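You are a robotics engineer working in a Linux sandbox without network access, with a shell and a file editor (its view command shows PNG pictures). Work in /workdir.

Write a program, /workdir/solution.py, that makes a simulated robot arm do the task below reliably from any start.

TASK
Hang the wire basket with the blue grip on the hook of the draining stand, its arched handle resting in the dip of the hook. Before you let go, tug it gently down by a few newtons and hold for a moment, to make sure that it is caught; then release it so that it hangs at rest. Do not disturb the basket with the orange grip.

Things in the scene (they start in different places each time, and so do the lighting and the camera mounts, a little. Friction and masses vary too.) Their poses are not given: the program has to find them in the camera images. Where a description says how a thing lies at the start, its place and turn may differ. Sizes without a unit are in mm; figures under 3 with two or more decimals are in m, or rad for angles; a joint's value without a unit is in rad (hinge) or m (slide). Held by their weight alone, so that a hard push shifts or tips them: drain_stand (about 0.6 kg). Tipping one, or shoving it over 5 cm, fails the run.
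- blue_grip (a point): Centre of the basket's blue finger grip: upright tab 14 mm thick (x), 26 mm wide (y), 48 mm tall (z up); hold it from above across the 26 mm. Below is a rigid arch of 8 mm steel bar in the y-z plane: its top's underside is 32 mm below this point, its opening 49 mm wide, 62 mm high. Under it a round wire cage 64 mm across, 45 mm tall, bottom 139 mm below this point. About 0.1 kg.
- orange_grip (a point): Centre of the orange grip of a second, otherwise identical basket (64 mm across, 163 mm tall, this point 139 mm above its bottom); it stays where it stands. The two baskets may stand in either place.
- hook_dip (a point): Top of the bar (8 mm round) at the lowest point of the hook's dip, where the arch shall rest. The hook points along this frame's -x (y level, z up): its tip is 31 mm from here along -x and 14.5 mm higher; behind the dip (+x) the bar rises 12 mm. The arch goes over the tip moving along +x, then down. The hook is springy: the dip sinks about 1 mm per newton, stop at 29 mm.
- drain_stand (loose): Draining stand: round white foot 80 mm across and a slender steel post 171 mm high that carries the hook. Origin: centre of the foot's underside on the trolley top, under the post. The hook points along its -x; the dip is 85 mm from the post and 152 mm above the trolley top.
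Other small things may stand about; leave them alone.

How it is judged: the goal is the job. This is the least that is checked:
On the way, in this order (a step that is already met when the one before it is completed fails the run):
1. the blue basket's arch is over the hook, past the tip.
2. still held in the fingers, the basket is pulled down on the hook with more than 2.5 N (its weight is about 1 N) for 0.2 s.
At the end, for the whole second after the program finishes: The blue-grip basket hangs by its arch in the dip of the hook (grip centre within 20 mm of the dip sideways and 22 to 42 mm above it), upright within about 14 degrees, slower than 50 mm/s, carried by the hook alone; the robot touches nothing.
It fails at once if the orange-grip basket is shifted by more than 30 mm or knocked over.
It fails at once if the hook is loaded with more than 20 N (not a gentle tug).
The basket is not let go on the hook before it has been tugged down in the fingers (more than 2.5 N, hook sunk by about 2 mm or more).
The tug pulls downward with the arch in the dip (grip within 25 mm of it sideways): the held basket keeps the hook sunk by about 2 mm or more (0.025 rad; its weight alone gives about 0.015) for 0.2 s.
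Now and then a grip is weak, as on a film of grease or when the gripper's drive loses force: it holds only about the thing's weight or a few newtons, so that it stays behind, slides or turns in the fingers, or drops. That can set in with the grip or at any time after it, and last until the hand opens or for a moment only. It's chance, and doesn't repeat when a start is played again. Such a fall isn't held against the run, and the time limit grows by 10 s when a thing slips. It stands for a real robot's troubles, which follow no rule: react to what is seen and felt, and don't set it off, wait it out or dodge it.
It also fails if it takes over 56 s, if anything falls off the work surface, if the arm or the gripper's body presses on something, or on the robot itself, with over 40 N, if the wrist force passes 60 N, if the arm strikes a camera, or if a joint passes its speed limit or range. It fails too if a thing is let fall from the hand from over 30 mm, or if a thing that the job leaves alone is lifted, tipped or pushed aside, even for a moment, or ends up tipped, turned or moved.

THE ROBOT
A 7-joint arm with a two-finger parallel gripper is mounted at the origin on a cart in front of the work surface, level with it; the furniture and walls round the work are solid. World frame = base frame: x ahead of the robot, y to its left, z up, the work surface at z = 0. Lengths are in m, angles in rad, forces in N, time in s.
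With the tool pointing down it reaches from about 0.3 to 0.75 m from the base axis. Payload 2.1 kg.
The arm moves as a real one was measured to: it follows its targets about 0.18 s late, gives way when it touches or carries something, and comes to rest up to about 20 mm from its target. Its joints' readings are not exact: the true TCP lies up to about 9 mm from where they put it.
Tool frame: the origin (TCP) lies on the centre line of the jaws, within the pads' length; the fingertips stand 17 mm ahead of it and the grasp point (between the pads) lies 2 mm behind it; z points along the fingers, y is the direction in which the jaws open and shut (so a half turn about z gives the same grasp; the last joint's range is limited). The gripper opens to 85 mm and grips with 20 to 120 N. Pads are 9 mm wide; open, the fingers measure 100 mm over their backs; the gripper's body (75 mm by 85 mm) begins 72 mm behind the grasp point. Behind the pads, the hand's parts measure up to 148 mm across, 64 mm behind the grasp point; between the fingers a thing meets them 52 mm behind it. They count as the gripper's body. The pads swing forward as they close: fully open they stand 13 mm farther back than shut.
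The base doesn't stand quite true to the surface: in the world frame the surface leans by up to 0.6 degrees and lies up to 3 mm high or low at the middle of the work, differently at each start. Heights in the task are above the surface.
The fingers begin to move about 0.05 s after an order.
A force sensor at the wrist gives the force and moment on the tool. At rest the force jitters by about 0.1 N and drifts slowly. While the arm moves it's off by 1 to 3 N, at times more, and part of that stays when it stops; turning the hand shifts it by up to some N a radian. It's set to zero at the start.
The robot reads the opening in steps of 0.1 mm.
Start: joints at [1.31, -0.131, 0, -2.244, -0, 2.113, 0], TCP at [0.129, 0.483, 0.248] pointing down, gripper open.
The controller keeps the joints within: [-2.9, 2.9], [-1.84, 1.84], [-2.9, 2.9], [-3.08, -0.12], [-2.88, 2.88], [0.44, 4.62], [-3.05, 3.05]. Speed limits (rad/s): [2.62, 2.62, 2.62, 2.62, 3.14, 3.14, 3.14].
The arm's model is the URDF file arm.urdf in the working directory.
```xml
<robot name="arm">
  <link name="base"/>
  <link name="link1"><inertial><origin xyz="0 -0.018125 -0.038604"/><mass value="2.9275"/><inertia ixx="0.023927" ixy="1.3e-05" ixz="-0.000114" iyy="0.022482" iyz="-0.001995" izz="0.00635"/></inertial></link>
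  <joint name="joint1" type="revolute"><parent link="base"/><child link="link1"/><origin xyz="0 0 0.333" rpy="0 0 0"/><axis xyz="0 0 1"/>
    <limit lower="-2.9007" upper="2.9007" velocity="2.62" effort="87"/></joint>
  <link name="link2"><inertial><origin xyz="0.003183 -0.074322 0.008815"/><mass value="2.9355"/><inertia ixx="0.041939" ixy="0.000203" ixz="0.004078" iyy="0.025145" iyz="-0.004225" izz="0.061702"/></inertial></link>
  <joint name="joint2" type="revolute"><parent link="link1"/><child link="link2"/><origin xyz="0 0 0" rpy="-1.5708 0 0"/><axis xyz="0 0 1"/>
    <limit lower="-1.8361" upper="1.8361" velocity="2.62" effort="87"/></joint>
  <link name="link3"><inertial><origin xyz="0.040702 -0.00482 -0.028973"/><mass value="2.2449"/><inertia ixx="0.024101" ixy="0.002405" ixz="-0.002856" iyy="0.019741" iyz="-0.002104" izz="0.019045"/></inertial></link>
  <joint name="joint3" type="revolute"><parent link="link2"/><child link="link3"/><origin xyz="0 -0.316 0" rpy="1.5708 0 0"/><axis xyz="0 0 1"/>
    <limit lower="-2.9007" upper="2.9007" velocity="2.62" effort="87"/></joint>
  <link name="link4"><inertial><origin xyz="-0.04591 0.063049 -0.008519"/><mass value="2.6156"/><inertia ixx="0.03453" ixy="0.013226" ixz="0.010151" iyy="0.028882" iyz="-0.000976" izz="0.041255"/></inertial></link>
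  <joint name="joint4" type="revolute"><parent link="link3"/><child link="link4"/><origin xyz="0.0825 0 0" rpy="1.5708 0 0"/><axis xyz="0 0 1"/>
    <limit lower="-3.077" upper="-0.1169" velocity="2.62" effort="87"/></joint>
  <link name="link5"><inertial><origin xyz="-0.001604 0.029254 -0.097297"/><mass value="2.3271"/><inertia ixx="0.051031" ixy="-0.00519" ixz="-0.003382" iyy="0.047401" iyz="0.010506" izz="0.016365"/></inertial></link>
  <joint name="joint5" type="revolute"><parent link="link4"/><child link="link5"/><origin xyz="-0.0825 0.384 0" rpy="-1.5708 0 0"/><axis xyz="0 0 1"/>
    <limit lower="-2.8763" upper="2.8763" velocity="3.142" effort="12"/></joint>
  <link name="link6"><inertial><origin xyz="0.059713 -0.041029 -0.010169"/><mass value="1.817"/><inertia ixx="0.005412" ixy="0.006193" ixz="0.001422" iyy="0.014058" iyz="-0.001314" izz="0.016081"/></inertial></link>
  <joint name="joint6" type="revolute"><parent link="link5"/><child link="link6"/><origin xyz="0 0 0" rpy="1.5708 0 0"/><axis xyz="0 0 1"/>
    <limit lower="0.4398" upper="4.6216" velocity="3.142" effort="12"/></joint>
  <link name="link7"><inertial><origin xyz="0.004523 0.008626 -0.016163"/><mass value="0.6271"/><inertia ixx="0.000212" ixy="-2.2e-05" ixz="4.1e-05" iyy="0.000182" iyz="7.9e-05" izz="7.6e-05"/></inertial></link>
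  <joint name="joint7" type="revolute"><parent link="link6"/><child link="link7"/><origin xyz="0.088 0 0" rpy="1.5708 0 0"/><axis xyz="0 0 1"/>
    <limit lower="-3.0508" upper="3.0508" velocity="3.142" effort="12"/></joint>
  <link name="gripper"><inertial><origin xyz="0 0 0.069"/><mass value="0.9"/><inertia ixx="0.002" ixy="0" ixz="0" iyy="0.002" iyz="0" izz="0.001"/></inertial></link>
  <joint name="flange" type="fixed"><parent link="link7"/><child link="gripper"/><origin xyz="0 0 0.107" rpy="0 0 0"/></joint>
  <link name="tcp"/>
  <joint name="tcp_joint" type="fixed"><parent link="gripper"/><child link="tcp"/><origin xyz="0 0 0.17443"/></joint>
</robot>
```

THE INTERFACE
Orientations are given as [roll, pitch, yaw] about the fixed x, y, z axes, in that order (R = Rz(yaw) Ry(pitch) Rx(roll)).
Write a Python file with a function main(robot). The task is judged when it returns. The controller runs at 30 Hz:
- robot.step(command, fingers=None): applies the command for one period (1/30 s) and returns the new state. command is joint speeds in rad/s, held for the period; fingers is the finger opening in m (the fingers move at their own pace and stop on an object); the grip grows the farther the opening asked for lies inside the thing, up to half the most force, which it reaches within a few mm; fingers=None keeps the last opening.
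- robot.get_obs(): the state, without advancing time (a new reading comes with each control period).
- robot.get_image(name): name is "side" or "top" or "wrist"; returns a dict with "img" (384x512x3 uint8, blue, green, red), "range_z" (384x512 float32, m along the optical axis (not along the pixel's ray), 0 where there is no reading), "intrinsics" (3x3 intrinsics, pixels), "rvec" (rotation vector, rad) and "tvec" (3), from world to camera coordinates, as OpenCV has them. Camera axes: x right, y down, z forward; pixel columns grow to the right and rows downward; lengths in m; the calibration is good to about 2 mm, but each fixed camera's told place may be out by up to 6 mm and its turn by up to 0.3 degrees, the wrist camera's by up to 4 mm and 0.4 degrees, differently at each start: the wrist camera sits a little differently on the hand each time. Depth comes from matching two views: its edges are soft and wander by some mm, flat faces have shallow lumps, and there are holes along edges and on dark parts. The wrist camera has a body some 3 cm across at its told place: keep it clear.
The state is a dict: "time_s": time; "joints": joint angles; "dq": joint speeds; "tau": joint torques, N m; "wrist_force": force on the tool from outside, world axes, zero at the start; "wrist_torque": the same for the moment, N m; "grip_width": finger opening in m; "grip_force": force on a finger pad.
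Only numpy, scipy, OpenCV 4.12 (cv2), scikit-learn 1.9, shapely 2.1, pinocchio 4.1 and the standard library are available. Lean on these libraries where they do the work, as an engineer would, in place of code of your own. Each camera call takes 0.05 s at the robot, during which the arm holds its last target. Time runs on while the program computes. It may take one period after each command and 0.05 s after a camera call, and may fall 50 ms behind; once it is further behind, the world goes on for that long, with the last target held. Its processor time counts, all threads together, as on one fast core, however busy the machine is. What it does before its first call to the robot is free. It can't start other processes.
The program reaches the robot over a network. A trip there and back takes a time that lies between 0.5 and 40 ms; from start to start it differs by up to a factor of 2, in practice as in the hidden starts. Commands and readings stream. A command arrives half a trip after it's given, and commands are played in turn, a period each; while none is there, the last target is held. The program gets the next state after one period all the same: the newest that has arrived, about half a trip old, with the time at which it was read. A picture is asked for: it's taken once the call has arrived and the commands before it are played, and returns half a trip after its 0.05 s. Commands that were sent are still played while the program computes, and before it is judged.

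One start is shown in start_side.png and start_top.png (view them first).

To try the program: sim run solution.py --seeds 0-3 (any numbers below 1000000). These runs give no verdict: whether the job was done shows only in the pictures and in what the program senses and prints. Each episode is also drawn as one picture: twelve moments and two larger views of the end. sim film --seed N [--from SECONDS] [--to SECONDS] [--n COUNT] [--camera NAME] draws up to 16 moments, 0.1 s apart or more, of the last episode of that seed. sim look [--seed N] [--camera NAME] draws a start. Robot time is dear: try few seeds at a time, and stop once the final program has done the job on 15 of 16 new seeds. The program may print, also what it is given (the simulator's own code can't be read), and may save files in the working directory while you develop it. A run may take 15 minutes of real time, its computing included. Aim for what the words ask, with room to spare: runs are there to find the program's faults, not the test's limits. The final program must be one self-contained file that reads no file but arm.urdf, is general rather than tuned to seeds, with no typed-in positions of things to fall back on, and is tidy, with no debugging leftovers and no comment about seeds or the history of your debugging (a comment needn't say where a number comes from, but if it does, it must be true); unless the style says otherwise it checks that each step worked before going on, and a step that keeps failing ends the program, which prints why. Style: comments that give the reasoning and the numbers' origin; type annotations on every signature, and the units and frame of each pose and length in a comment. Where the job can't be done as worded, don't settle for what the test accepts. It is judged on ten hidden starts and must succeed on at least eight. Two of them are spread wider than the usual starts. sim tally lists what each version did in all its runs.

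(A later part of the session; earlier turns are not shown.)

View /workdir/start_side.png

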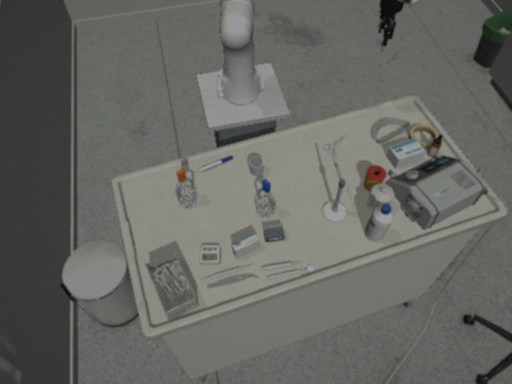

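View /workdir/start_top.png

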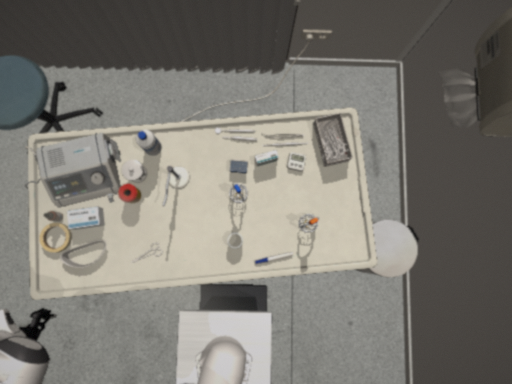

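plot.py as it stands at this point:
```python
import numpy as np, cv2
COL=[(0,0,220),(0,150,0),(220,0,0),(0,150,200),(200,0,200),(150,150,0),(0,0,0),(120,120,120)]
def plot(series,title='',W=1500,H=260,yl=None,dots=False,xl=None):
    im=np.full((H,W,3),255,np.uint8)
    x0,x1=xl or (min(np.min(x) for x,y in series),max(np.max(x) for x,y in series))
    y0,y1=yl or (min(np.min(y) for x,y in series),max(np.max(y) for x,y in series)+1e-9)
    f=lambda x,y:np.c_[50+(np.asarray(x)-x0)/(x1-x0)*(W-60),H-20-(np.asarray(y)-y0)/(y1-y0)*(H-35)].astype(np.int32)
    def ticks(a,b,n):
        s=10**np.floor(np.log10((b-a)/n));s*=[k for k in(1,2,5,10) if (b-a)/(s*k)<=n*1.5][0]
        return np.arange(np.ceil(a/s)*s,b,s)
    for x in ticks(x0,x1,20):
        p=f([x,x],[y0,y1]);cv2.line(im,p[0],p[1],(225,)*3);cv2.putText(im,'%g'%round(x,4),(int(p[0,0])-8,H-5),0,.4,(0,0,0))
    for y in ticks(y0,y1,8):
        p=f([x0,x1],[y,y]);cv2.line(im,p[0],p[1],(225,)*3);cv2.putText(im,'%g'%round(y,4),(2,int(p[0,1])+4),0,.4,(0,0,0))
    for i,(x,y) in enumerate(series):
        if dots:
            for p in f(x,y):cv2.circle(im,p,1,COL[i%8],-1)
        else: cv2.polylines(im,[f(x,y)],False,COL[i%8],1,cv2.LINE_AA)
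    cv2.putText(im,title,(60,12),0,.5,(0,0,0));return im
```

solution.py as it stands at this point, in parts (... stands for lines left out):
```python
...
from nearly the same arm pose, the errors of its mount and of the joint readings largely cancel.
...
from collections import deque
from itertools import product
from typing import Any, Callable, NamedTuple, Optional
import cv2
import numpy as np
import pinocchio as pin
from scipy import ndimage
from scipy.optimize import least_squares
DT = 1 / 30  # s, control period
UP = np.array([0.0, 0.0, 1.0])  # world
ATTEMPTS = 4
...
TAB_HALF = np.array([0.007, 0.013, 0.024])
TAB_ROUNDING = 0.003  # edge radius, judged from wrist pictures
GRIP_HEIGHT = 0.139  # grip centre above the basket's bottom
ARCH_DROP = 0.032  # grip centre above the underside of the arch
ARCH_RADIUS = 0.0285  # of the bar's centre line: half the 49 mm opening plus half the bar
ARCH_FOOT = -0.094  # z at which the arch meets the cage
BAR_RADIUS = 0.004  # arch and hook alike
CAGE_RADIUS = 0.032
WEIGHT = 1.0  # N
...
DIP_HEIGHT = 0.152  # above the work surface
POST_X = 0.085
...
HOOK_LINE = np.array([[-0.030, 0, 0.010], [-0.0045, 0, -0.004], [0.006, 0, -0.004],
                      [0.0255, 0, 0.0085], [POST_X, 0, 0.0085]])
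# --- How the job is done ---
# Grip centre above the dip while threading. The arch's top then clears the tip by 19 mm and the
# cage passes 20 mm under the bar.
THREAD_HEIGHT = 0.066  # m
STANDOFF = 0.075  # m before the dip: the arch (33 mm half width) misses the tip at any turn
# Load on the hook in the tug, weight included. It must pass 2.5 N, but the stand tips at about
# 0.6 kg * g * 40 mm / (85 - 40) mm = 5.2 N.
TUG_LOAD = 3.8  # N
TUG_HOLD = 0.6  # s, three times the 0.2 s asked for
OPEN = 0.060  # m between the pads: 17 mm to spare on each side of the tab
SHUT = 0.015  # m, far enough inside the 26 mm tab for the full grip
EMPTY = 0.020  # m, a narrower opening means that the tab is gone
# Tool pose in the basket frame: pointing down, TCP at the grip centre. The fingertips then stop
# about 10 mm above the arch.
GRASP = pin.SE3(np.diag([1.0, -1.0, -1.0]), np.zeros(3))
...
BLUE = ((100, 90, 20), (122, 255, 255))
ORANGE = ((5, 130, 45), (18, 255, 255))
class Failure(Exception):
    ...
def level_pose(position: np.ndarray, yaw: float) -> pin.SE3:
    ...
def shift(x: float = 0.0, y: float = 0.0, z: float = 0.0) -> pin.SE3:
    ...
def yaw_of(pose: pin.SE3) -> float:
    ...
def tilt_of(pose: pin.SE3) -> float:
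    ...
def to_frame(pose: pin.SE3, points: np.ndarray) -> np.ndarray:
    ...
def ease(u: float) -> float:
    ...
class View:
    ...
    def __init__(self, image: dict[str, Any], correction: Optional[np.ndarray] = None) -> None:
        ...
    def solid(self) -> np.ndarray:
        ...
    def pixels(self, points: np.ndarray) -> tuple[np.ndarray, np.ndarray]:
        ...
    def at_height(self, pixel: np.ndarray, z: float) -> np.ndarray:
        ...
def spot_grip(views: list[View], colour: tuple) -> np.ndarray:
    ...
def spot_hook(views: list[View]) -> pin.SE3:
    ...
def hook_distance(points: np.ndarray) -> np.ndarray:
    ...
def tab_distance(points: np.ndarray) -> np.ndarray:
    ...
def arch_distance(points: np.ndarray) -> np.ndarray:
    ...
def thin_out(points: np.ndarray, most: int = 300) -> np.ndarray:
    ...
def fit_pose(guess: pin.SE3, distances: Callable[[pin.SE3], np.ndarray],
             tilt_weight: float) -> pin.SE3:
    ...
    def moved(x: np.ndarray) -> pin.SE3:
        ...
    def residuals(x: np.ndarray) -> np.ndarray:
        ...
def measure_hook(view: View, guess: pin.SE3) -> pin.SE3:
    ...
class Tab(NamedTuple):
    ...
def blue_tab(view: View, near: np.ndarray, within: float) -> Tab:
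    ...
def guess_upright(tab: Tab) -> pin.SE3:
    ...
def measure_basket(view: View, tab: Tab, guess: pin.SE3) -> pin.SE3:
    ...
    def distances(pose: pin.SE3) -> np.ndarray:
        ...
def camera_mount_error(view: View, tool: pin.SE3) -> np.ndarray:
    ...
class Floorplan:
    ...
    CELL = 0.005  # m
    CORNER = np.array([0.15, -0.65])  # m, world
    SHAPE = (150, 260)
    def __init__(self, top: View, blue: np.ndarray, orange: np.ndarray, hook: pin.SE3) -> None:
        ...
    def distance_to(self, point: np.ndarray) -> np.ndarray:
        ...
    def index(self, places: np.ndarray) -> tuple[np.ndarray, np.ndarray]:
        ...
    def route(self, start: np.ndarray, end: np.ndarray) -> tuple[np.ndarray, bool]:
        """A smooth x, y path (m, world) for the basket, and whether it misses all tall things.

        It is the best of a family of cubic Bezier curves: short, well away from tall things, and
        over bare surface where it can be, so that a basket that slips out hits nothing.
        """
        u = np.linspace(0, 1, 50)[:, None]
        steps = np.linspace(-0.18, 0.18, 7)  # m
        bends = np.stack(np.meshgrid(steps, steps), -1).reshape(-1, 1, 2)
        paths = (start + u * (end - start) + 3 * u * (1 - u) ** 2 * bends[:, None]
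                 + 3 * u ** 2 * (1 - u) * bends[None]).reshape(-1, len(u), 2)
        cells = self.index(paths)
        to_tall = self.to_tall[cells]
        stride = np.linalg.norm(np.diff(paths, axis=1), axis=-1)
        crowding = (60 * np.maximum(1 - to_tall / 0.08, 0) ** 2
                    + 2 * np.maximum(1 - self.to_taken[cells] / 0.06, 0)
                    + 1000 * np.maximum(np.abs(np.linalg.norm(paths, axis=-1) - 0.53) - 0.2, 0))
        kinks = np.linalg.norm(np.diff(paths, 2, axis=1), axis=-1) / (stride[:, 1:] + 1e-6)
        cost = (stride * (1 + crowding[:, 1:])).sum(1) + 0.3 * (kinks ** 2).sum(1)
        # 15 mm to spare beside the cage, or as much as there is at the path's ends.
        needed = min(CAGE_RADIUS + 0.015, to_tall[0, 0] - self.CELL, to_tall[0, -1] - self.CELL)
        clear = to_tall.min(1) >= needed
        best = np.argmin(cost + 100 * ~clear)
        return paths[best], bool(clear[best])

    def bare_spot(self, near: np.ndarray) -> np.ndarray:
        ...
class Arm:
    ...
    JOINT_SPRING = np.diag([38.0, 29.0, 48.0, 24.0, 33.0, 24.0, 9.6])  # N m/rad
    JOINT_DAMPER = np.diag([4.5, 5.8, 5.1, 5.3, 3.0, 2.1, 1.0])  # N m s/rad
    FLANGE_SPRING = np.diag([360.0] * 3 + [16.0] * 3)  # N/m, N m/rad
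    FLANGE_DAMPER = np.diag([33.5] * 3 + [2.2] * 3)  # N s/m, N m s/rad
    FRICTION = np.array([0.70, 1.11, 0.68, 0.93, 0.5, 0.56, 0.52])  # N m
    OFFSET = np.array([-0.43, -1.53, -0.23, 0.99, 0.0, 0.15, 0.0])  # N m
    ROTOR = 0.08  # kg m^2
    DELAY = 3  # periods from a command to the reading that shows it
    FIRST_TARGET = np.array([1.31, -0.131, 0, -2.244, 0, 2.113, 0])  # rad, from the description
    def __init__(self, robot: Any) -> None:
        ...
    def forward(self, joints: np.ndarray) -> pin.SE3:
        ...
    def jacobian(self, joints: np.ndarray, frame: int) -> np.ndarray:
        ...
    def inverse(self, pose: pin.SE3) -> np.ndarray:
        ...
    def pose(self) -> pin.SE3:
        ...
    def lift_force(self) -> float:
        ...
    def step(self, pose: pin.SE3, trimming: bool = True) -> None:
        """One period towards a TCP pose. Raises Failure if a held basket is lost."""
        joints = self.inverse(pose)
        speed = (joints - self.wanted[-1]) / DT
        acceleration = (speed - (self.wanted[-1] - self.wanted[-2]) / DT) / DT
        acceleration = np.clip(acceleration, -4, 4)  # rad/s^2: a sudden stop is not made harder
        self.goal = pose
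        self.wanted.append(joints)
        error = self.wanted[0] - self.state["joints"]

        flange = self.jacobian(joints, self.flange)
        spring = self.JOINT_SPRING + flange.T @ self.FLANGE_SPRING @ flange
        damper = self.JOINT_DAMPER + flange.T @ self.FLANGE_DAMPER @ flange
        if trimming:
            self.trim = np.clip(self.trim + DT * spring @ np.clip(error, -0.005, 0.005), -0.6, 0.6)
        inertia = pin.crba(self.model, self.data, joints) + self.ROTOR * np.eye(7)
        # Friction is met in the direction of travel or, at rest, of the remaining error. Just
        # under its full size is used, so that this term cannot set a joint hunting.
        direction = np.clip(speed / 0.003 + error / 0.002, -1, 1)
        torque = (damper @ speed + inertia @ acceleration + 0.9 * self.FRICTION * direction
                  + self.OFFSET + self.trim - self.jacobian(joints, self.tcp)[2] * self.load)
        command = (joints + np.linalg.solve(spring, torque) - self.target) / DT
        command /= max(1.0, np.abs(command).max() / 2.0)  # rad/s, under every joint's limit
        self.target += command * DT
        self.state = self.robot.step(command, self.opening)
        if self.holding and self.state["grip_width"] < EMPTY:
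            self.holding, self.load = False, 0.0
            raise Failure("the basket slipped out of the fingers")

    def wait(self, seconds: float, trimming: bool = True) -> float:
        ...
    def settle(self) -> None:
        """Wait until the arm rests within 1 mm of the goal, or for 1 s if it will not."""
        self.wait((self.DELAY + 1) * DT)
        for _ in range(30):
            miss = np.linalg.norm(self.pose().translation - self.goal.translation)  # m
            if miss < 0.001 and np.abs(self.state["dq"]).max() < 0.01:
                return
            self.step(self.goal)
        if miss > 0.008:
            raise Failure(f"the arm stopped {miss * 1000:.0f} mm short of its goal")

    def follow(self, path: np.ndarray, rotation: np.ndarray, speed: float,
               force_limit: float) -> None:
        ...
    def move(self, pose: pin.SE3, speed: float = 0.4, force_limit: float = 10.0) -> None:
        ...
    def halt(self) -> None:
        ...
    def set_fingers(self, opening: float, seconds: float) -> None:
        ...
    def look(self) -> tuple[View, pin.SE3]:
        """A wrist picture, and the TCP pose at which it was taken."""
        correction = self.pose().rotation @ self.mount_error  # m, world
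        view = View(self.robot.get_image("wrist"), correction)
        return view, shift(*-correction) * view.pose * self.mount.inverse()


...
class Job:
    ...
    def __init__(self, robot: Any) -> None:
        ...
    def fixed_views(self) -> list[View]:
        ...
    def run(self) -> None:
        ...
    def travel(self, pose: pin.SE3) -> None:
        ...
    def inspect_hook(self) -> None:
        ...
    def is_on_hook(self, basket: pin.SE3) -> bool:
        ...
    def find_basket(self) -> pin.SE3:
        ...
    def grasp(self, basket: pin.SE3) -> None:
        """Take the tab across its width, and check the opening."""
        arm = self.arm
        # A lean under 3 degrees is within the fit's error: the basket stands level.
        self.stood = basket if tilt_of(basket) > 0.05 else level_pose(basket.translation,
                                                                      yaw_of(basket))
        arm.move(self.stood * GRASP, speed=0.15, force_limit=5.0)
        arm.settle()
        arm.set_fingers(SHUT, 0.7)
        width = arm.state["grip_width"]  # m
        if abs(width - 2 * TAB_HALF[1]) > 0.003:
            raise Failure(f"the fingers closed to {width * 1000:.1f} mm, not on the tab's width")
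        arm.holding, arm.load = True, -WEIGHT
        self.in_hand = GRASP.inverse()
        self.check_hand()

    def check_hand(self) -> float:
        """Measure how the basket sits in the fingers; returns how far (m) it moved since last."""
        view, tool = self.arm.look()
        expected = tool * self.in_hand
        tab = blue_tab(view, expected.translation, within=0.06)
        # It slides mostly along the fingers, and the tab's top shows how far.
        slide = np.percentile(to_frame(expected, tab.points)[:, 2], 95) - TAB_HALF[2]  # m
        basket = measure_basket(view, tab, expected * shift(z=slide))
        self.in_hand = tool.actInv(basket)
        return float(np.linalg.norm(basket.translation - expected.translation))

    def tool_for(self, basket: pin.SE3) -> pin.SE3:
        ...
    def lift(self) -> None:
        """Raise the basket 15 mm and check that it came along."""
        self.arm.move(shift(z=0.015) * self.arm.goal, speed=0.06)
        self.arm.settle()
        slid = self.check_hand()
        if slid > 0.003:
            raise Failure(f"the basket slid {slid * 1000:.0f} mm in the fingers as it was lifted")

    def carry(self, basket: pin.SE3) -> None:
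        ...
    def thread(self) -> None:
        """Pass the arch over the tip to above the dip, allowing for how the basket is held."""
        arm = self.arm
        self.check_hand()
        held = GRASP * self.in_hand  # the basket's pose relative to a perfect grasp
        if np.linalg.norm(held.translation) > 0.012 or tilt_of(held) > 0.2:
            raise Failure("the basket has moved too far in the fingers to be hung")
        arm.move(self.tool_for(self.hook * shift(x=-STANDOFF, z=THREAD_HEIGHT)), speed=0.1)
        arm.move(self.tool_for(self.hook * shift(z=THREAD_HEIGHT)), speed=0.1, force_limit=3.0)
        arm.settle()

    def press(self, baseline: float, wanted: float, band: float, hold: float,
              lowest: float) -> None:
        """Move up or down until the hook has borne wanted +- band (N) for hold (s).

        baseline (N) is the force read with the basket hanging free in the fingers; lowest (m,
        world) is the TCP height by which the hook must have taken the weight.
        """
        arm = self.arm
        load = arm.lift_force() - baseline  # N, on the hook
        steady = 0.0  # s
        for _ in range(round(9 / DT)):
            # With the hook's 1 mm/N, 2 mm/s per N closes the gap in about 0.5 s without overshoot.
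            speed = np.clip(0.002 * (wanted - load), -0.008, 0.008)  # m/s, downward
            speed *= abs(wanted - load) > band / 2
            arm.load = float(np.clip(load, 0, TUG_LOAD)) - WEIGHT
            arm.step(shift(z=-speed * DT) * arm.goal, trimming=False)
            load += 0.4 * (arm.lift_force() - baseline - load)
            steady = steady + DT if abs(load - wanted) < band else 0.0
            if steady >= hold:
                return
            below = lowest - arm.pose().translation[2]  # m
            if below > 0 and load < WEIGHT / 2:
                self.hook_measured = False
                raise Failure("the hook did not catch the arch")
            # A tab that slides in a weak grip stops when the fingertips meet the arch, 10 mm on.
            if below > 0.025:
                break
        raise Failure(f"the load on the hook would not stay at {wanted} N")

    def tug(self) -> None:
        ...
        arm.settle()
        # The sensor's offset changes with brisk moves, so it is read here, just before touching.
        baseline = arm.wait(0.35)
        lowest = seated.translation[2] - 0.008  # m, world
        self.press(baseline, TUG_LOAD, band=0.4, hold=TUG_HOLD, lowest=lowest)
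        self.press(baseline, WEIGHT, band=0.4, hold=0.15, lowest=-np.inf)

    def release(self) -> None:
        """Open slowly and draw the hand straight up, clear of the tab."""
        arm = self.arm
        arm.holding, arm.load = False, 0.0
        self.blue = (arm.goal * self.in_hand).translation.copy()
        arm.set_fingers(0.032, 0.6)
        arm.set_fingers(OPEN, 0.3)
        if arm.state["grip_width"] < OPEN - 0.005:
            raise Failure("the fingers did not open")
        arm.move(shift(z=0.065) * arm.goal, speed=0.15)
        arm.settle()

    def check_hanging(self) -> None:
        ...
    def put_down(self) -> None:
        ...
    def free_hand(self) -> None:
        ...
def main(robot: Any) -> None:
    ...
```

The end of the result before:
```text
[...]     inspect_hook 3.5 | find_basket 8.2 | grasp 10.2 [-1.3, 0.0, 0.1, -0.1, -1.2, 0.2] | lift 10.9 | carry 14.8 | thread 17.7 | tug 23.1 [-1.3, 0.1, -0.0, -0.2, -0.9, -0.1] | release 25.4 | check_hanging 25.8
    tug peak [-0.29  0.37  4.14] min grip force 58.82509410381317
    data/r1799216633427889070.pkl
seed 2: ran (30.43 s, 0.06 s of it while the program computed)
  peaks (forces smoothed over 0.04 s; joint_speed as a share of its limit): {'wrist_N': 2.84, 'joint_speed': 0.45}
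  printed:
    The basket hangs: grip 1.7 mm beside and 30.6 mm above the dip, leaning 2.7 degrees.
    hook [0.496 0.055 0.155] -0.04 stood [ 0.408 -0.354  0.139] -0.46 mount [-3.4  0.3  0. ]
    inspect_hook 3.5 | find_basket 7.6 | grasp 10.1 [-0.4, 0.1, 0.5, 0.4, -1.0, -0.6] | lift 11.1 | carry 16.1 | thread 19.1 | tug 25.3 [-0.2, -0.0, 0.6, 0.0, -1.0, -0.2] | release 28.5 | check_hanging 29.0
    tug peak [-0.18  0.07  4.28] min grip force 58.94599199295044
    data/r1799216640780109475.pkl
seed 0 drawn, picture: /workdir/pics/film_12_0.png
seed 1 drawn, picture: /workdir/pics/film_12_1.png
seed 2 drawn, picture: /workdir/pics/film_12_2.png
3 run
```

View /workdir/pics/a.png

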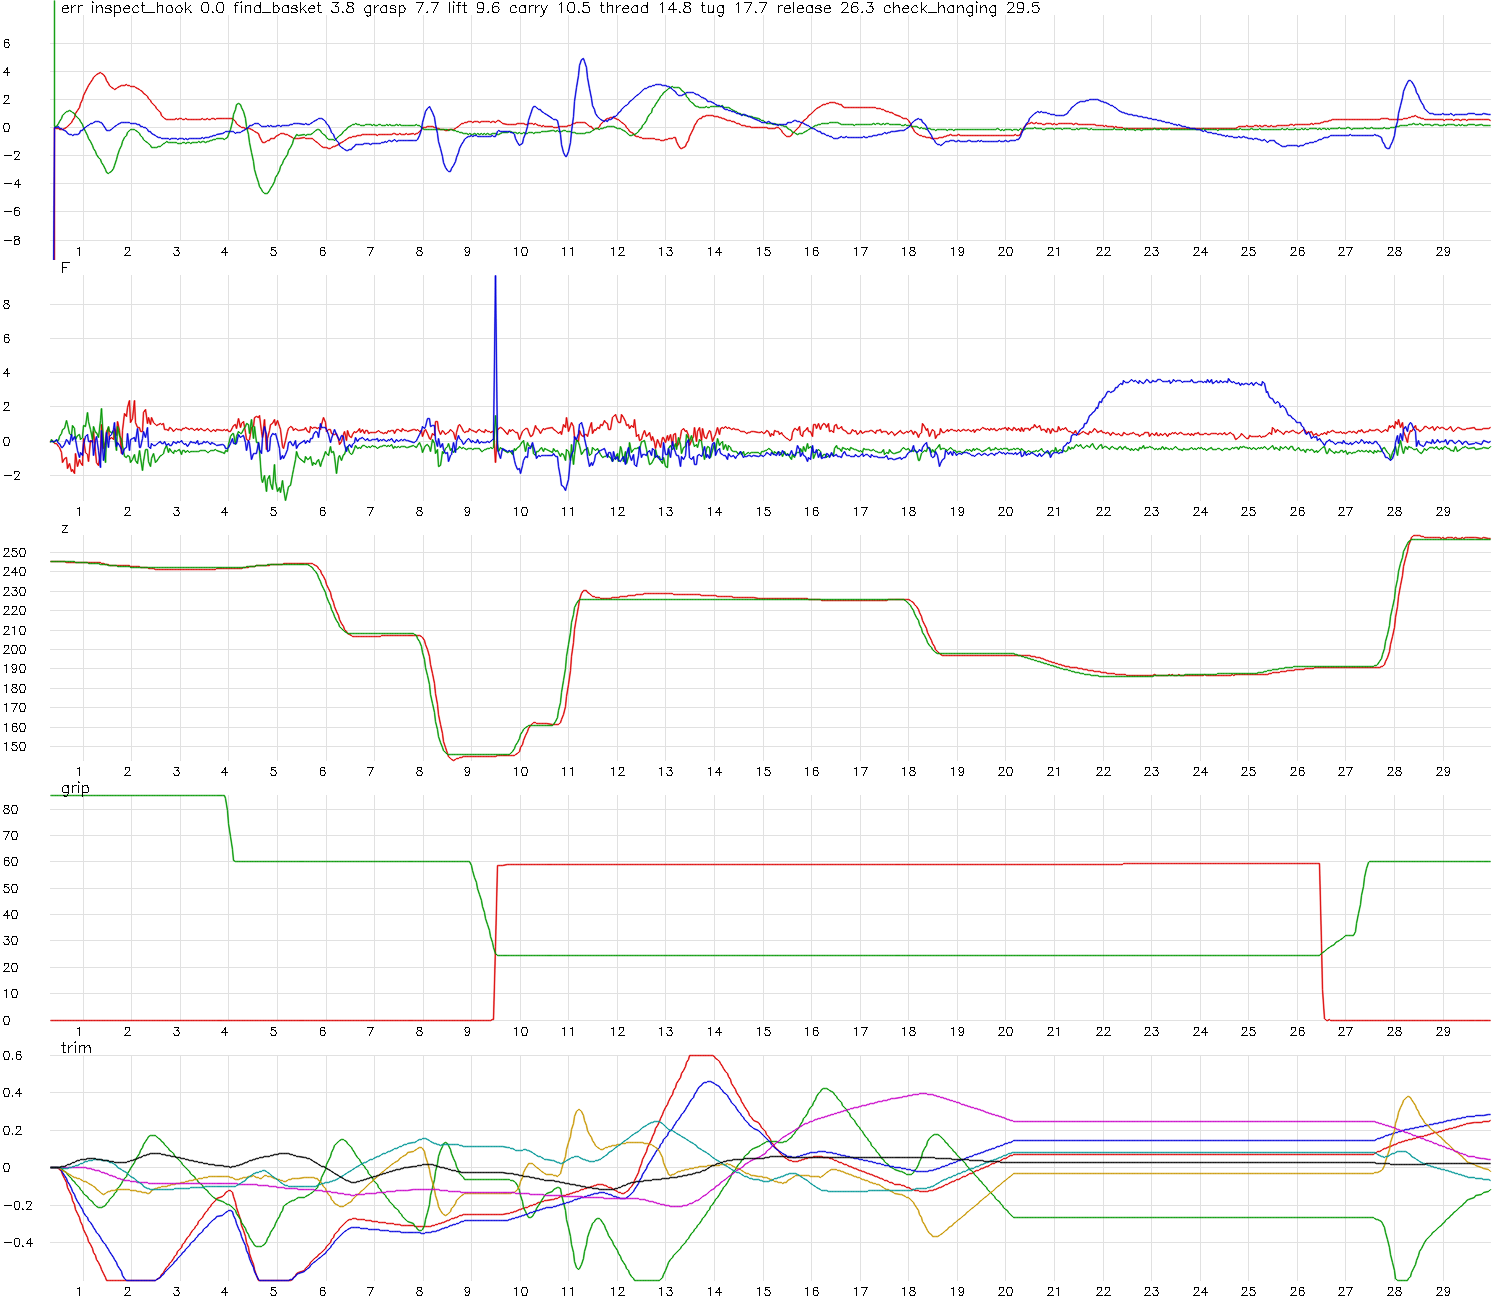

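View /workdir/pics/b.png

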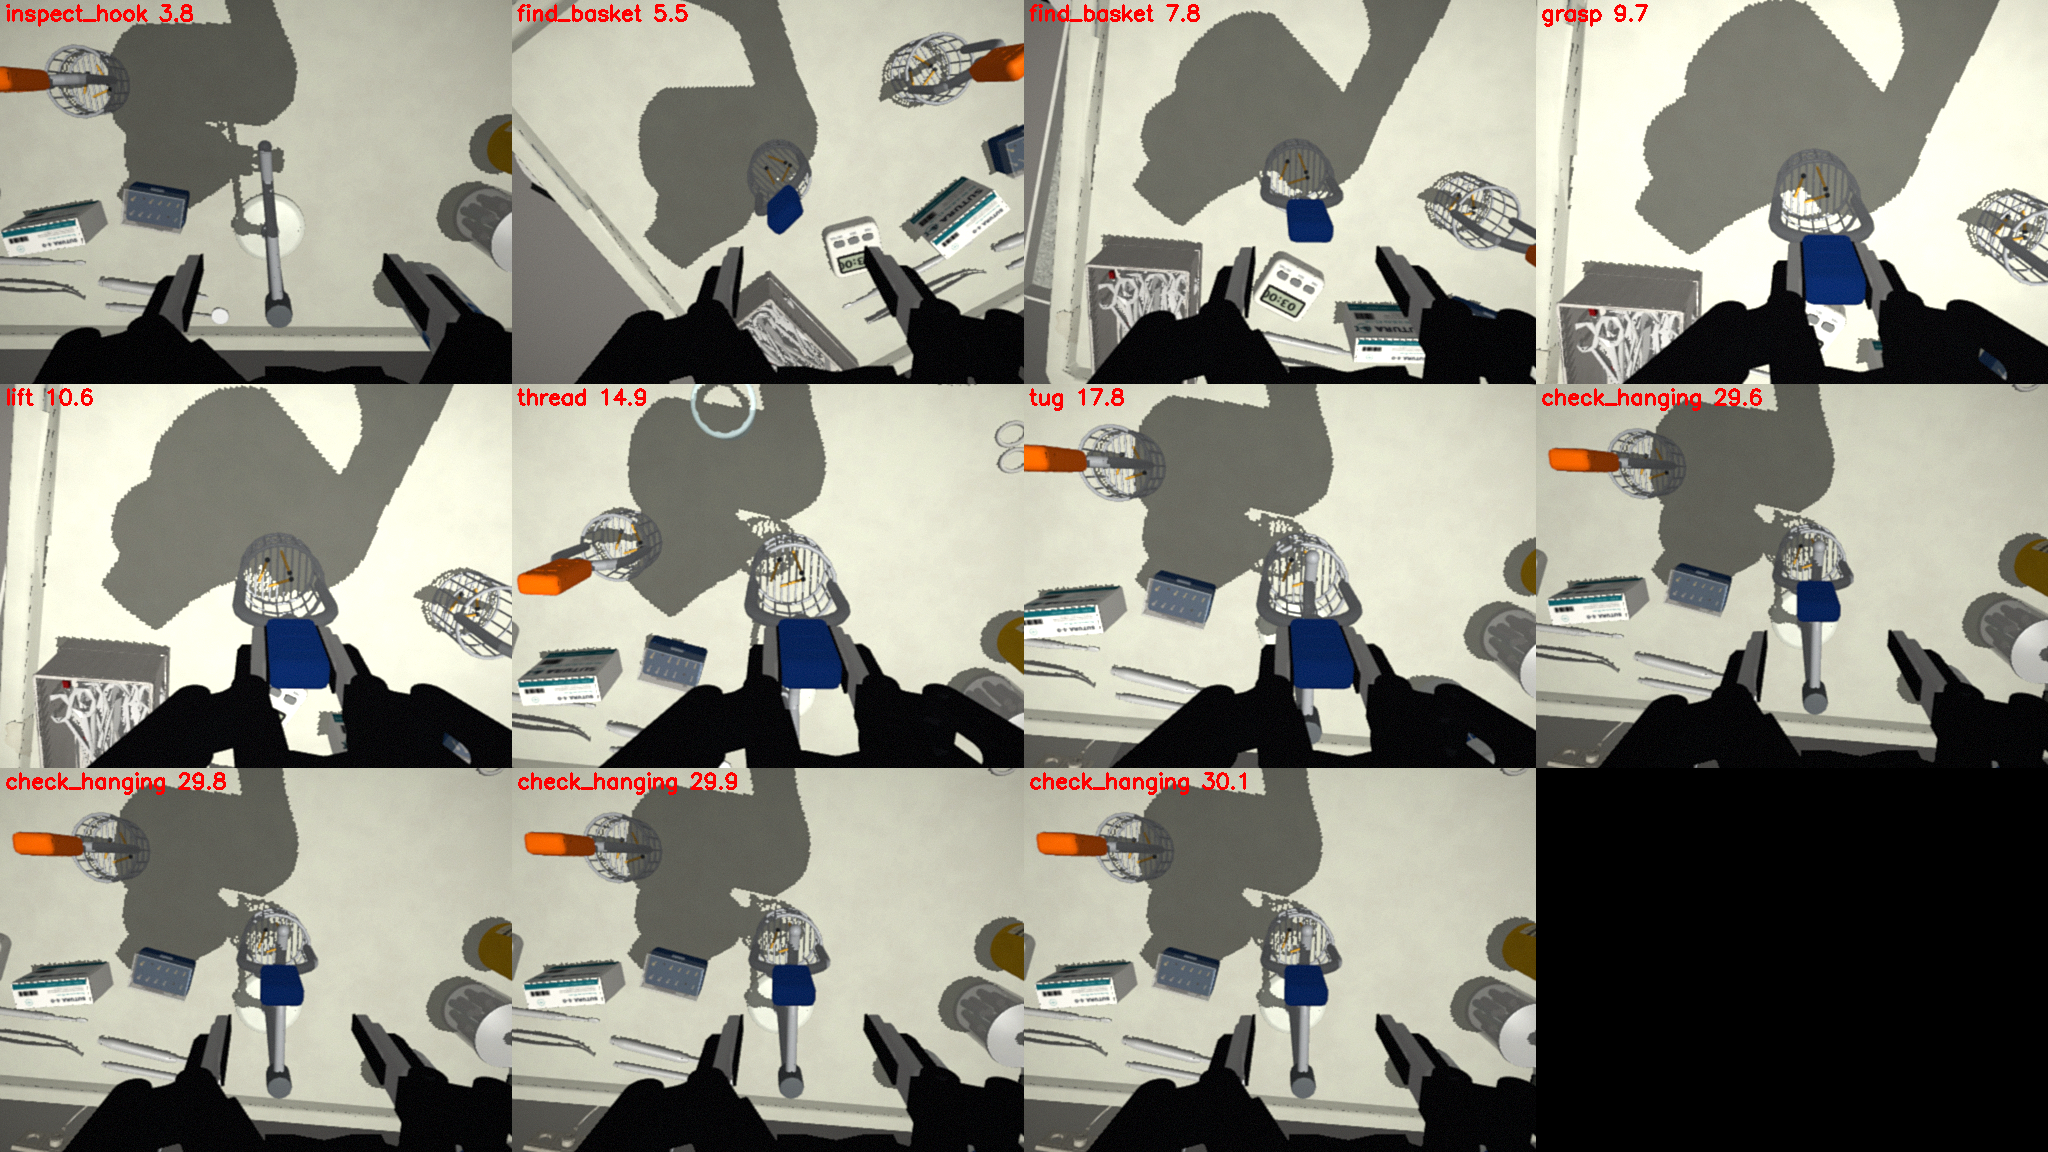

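```bash
cd /workdir; cat > vt.py <<'E'
import sys,glob,pickle
from plot import *
S=[];T=[];X=[]
for f in sorted(glob.glob('data/r*.pkl'))[-int(sys.argv[1]):]:
    d=pickle.load(open(f,'rb'));L=[l for l in d['log'] if l['tag']=='tug']
    if not L: continue
    z=np.array([l['p'][2] for l in L]);F=np.array([l['wrist_force'] for l in L]);t=np.array([l['time_s'] for l in L]);k=np.argmax(z<d['hook'][2,3]+.04)+8
    F=F-F[k:k+10].mean(0);S.append(((d['hook'][2,3]+.032-z[k:])*1000,F[k:,2]));T.append((t-t[0],F[:,2]));X.append((t-t[0],np.hypot(F[:,0],F[:,1])))
cv2.imwrite('pics/a.png',np.vstack([plot(S,'F vs depth',H=450),plot(T,'F(t)',H=450),plot(X,'lateral')]))
E
python3 vt.py 3
```

View /workdir/pics/a.png

View /workdir/pics/film_12_2.png

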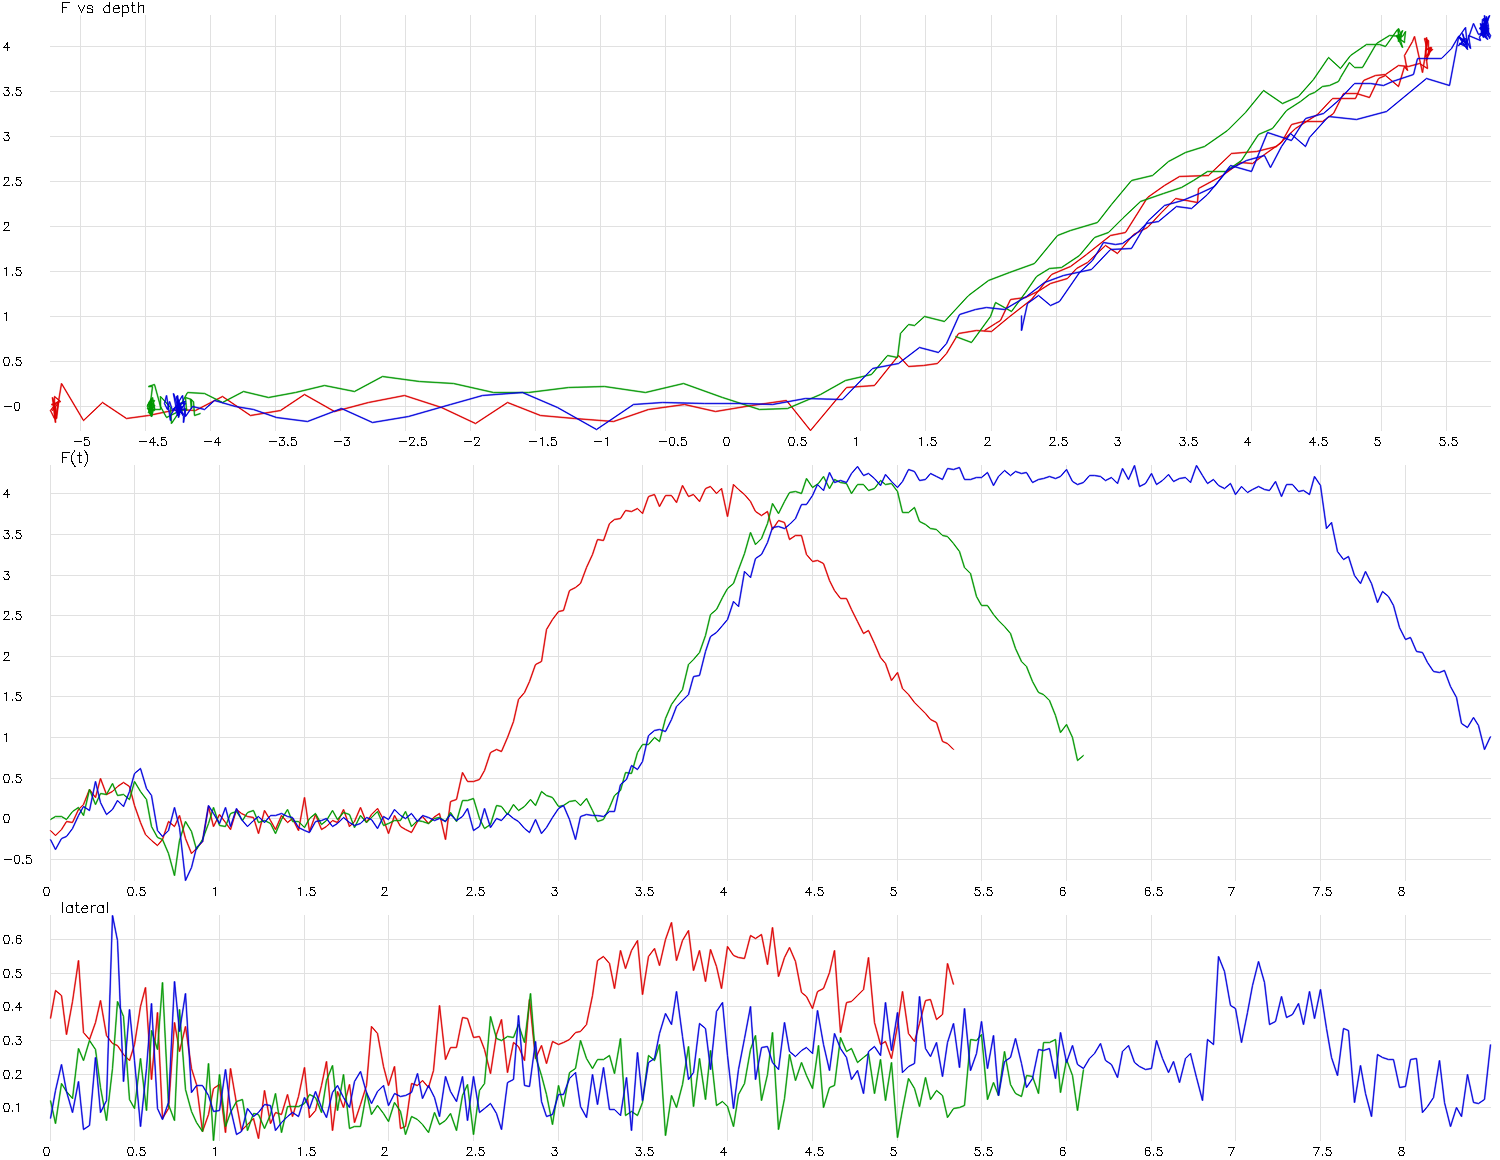

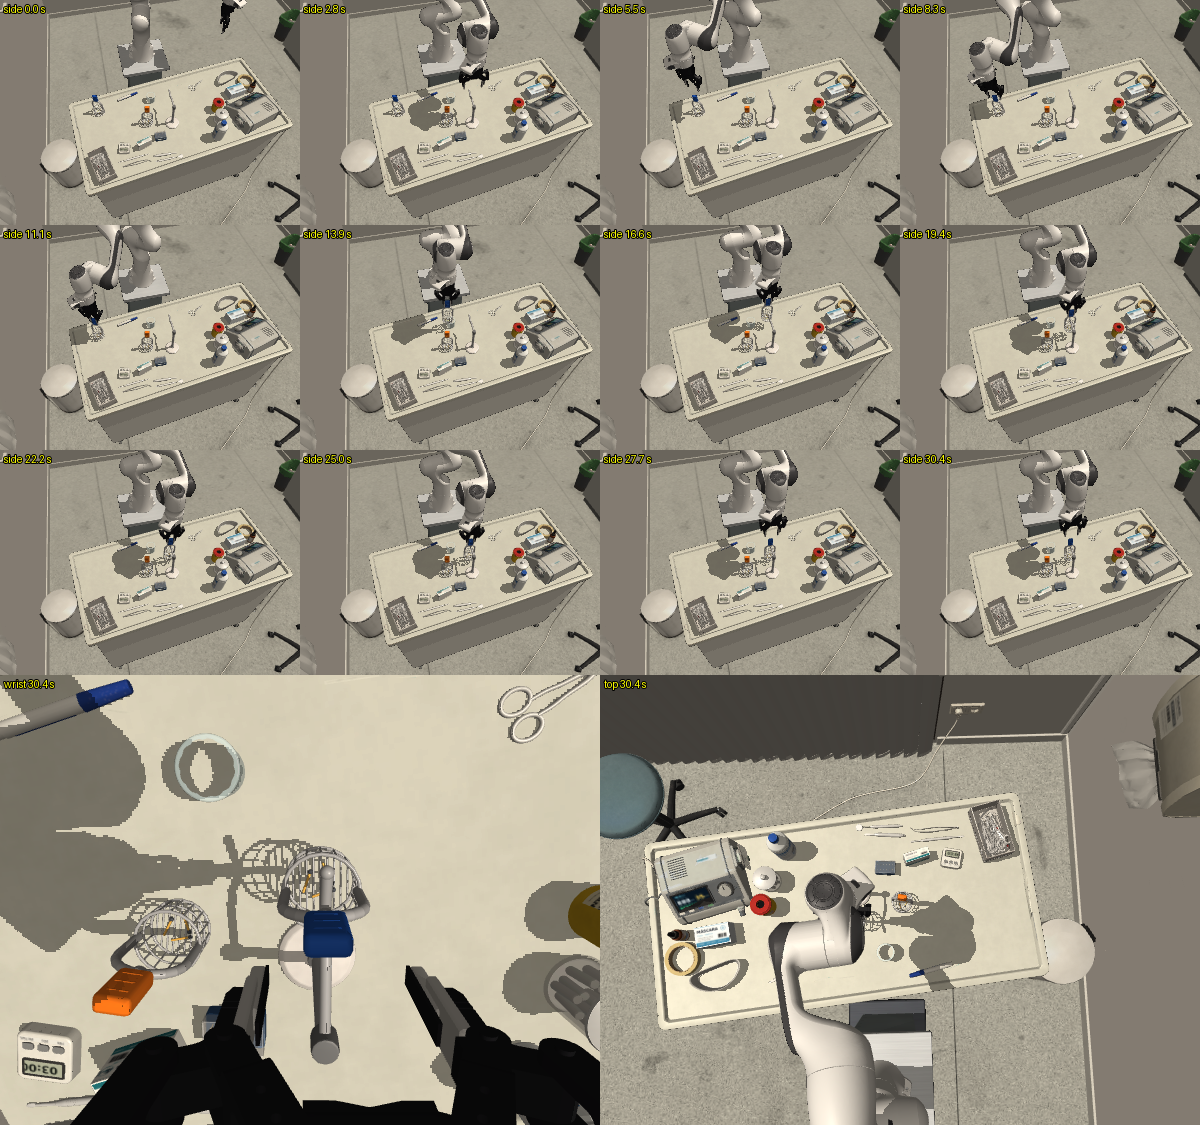

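```bash
cd /workdir; cat > ed.py <<'E'
s=open('solution.py').read()
def rep(a,b):
    global s
    assert s.count(a)==1,(s.count(a),a)
    s=s.replace(a,b)
def between(a,b,new):
    global s
    i=s.index(a);j=s.index(b,i);s=s[:i]+new+s[j:]
def save(): open('solution.py','w').write(s)
E
python3 - <<'E'
from ed import *
rep("        if trimming:\n","        if trimming and np.abs(speed).max() < 0.1:  # at speed, the error is mostly timing\n")
rep("rests within 1 mm of","rests within 2 mm of");rep("if miss < 0.001 and np.abs(self.state[\"dq\"]).max() < 0.01:","if miss < 0.002 and np.abs(self.state[\"dq\"]).max() < 0.015:")
rep("+ 2 * np.maximum(1 - self.to_taken","+ 8 * np.maximum(1 - self.to_taken")
rep("TUG_LOAD = 3.8","TUG_LOAD = 3.7")
rep("        arm.set_fingers(SHUT, 0.7)\n","        arm.set_fingers(0.033, 0.25)\n        arm.set_fingers(SHUT, 0.6)\n")
rep('''speed=0.1, force_limit=3.0)
        arm.settle()
''','''speed=0.1, force_limit=3.0)
        arm.settle()
        # The camera is on the tip's side of the arch, so a tip that has come through is in view.
        view = self.check_hand()
        local = to_frame(self.hook, view.points[view.solid()])  # m, hook frame
        tip = local[np.linalg.norm(local - HOOK_LINE[0], axis=1) < 0.015]
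        if np.sum(np.abs(hook_distance(tip)) < 0.003) < 25:
            self.hook_measured = False
            raise Failure("the hook's tip does not show through the arch")
''')
rep('''    def check_hand(self) -> float:
        """Measure how the basket sits in the fingers; returns how far (m) it moved since last."""''','''    def check_hand(self) -> View:
        """Measure how the basket sits in the fingers; returns the picture used."""''')
rep("        return float(np.linalg.norm(basket.translation - expected.translation))\n","        return view\n")
rep('''        self.arm.move(shift(z=0.015) * self.arm.goal, speed=0.06)
        self.arm.settle()
        slid = self.check_hand()
''','''        before = self.in_hand.translation.copy()  # m, tool frame
        self.arm.move(shift(z=0.015) * self.arm.goal, speed=0.06)
        self.arm.settle()
        self.check_hand()
        slid = np.linalg.norm(self.in_hand.translation - before)  # m
''')
between("    def press(","    def release(",'''    def press(self, baseline: float, wanted: float, hold: float, lowest: float) -> None:
        """Move down, or up, until the hook bears wanted (N) and has done so for hold (s).

        baseline (N) is the force read with the basket hanging free in the fingers; lowest (m,
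        world) is the TCP height by which the hook must have taken the weight.
        """
        arm = self.arm
        load = arm.lift_force() - baseline  # N, on the hook
        sense = np.sign(wanted - load)
        steady = 0.0  # s
        for _ in range(round(9 / DT)):
            # With the hook's 1 mm/N, 2 mm/s per N closes the gap in about 0.5 s. The goal stops
            # 0.3 N early, which the lagging arm makes up.
            gap = wanted - load  # N
            speed = np.clip(0.002 * gap, -0.008, 0.008) if abs(gap) > 0.3 else 0.0  # m/s, down
            arm.load = float(np.clip(load, 0, TUG_LOAD)) - WEIGHT
            arm.step(shift(z=-speed * DT) * arm.goal, trimming=False)
            load += 0.4 * (arm.lift_force() - baseline - load)
            steady = steady + DT if sense * (wanted - load) < 0.4 else 0.0
            if steady >= hold:
                return
            below = lowest - arm.pose().translation[2]  # m
            if below > 0 and load < WEIGHT / 2:
                self.hook_measured = False
                raise Failure("the hook did not catch the arch")
            # A tab that slides in a weak grip stops when the fingertips meet the arch, 10 mm on.
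            if below > 0.025:
                break
        raise Failure(f"the load on the hook would not stay at {wanted} N")

    def tug(self) -> None:
        """Lower the arch into the dip, pull on it, hold, and ease off to the basket's weight."""
        arm = self.arm
        seated = self.tool_for(self.hook * shift(z=ARCH_DROP))
        arm.move(shift(z=0.006) * seated, speed=0.06, force_limit=3.0)
        arm.settle()
        # The sensor's offset changes with brisk moves, so it is read here, just before touching.
        baseline = arm.wait(0.35)
        self.press(baseline, TUG_LOAD, hold=TUG_HOLD, lowest=seated.translation[2] - 0.008)
        self.press(baseline, WEIGHT, hold=0.1, lowest=-np.inf)

''')
save()
E
cat > inj_drop.py <<'E'
ST=dict(t=None,n=0)
def inject(s,f):
    import random
    if REC.get('tag')=='carry' or ST['n']:
        if ST['t'] is None: ST['t']=int(35+ (REC['job'].blue[0]*1e5)%60)
        ST['n']+=1
        if ST['t']<=ST['n']<ST['t']+6:
            if ST['n']==ST['t']: print('INJECT drop at',s.get_obs()['time_s'],REC['job'].arm.goal.translation.round(3))
            return 0.028
    return f
E
cat solution.py harness.py inj_drop.py > dev.py; sim run dev.py --seeds 3-7
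```

```text
seed 3: ran (13.37 s, 0.05 s of it while the program computed)
  peaks (forces smoothed over 0.04 s; joint_speed as a share of its limit): {'wrist_N': 3.38, 'joint_speed': 0.44}
  printed:
    INJECT drop at 9.4 [ 0.439 -0.213  0.222]
    Attempt 1, at 9.8 s: the basket slipped out of the fingers.
    Attempt 2, at 10.9 s: the wrist camera does not see the blue grip.
    Attempt 3, at 11.4 s: the wrist camera does not see the blue grip.
    Attempt 4, at 12.0 s: the wrist camera does not see the blue grip.
    Giving up: 4 attempts failed.
    hook [0.498 0.086 0.155] -0.01 stood [ 0.419 -0.241  0.14 ] -0.32 mount [ 0.3 -0.4  0. ]
    inspect_hook 2.5 | find_basket 5.2 | grasp 7.3 [-0.8, 0.3, -0.8, -0.2, -2.0, -0.1] | lift 8.1 | carry 9.8 | free_hand 10.4 | find_basket 10.9 | free_hand 10.9 | find_basket 11.4 | free_hand 11.4 | find_basket 12.0
    data/r1799216816131373254.pkl
seed 4: ran (14.88 s, 0.05 s of it while the program computed)
  peaks (forces smoothed over 0.04 s; joint_speed as a share of its limit): {'wrist_N': 3.33, 'joint_speed': 0.4}
  printed:
    INJECT drop at 10.6917 [0.553 0.004 0.223]
    Attempt 1, at 11.1 s: the basket slipped out of the fingers.
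    Attempt 2, at 12.5 s: the wrist camera does not see the blue grip.
    Attempt 3, at 13.0 s: the wrist camera does not see the blue grip.
    Attempt 4, at 13.5 s: the wrist camera does not see the blue grip.
    Giving up: 4 attempts failed.
    hook [0.623 0.1   0.156] -0.02 stood [ 0.573 -0.252  0.144] -0.66 mount [ 0.7 -0.4  0. ]
    inspect_hook 2.7 | find_basket 5.3 | grasp 7.5 [-1.3, 0.2, -0.6, -0.3, -1.4, -0.7] | lift 8.2 | carry 11.1 | free_hand 11.7 | find_basket 12.5 | free_hand 12.5 | find_basket 13.0 | free_hand 13.0 | find_basket 13.5
    data/r1799216827453003504.pkl
seed 5: ran (14.31 s, 0.06 s of it while the program computed)
  peaks (forces smoothed over 0.04 s; joint_speed as a share of its limit): {'wrist_N': 2.95, 'joint_speed': 0.48}
  printed:
    INJECT drop at 9.7167 [ 0.436 -0.102  0.222]
    Attempt 1, at 10.1 s: the basket slipped out of the fingers.
    Attempt 2, at 11.8 s: the wrist camera does not see the blue grip.
    Attempt 3, at 12.4 s: the wrist camera does not see the blue grip.
    Attempt 4, at 12.9 s: the wrist camera does not see the blue grip.
    Giving up: 4 attempts failed.
    hook [0.513 0.174 0.156] -0.05 stood [ 0.442 -0.126  0.14 ] 0.89 mount [2.3 0.6 0. ]
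    inspect_hook 2.3 | find_basket 5.6 | grasp 7.8 [0.0, 0.2, -0.5, -0.3, -0.8, 0.5] | lift 8.5 | carry 10.1 | free_hand 10.7 | find_basket 11.8 | free_hand 11.8 | find_basket 12.4 | free_hand 12.4 | find_basket 12.9
    data/r1799216824195940353.pkl
seed 6: ran (15.84 s, 0.05 s of it while the program computed)
  peaks (forces smoothed over 0.04 s; joint_speed as a share of its limit): {'wrist_N': 3.36, 'joint_speed': 0.54}
  printed:
    INJECT drop at 11.5417 [ 0.422 -0.072  0.229]
    Attempt 1, at 11.9 s: the basket slipped out of the fingers.
    Attempt 2, at 13.4 s: the wrist camera does not see the blue grip.
    Attempt 3, at 13.9 s: the wrist camera does not see the blue grip.
    Attempt 4, at 14.4 s: the wrist camera does not see the blue grip.
    Giving up: 4 attempts failed.
    hook [0.537 0.147 0.163] -0.29 stood [ 0.401 -0.383  0.15 ] -1.27 mount [-0.   0.5  0. ]
    inspect_hook 2.4 | find_basket 5.7 | grasp 7.8 [-1.6, 0.3, -0.6, -0.4, -1.2, 0.2] | lift 8.6 | carry 11.9 | free_hand 12.5 | find_basket 13.4 | free_hand 13.4 | find_basket 13.9 | free_hand 13.9 | find_basket 14.4
    data/r1799216828296196422.pkl
seed 7: ran (9.27 s)
  peaks (forces smoothed over 0.04 s; joint_speed as a share of its limit): {'wrist_N': 1.57, 'joint_speed': 0.48}
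  printed:
    Attempt 1, at 7.6 s: the wrist camera does not see the blue grip.
    Attempt 2, at 7.6 s: the wrist camera does not see the blue grip.
    Attempt 3, at 7.6 s: the wrist camera does not see the blue grip.
    Attempt 4, at 7.6 s: the wrist camera does not see the blue grip.
    Giving up: 4 attempts failed.
    hook [0.58  0.122 0.16 ] -0.13 stood [ 0.607 -0.164  0.145] 0.66 mount [-0.4 -1.3  0. ]
    inspect_hook 2.6 | find_basket 5.5 | grasp 7.6 [0.0, 0.0, 0.0, 0.0, 0.0, 0.0] | put_down 7.6 [0.0, 0.0, 0.0, 0.0, 0.0, 0.0] | free_hand 7.6 | put_down 7.6 [0.0, 0.0, 0.0, 0.0, 0.0, 0.0] | free_hand 7.6 | put_down 7.6 [0.0, 0.0, 0.0, 0.0, 0.0, 0.0] | free_hand 7.6
    data/r1799216863187674238.pkl
seed 3 drawn, picture: /workdir/pics/film_17_3.png
seed 4 drawn, picture: /workdir/pics/film_17_4.png
seed 5 drawn, picture: /workdir/pics/film_17_5.png
seed 6 drawn, picture: /workdir/pics/film_17_6.png
seed 7 drawn, picture: /workdir/pics/film_17_7.png
5 run
```

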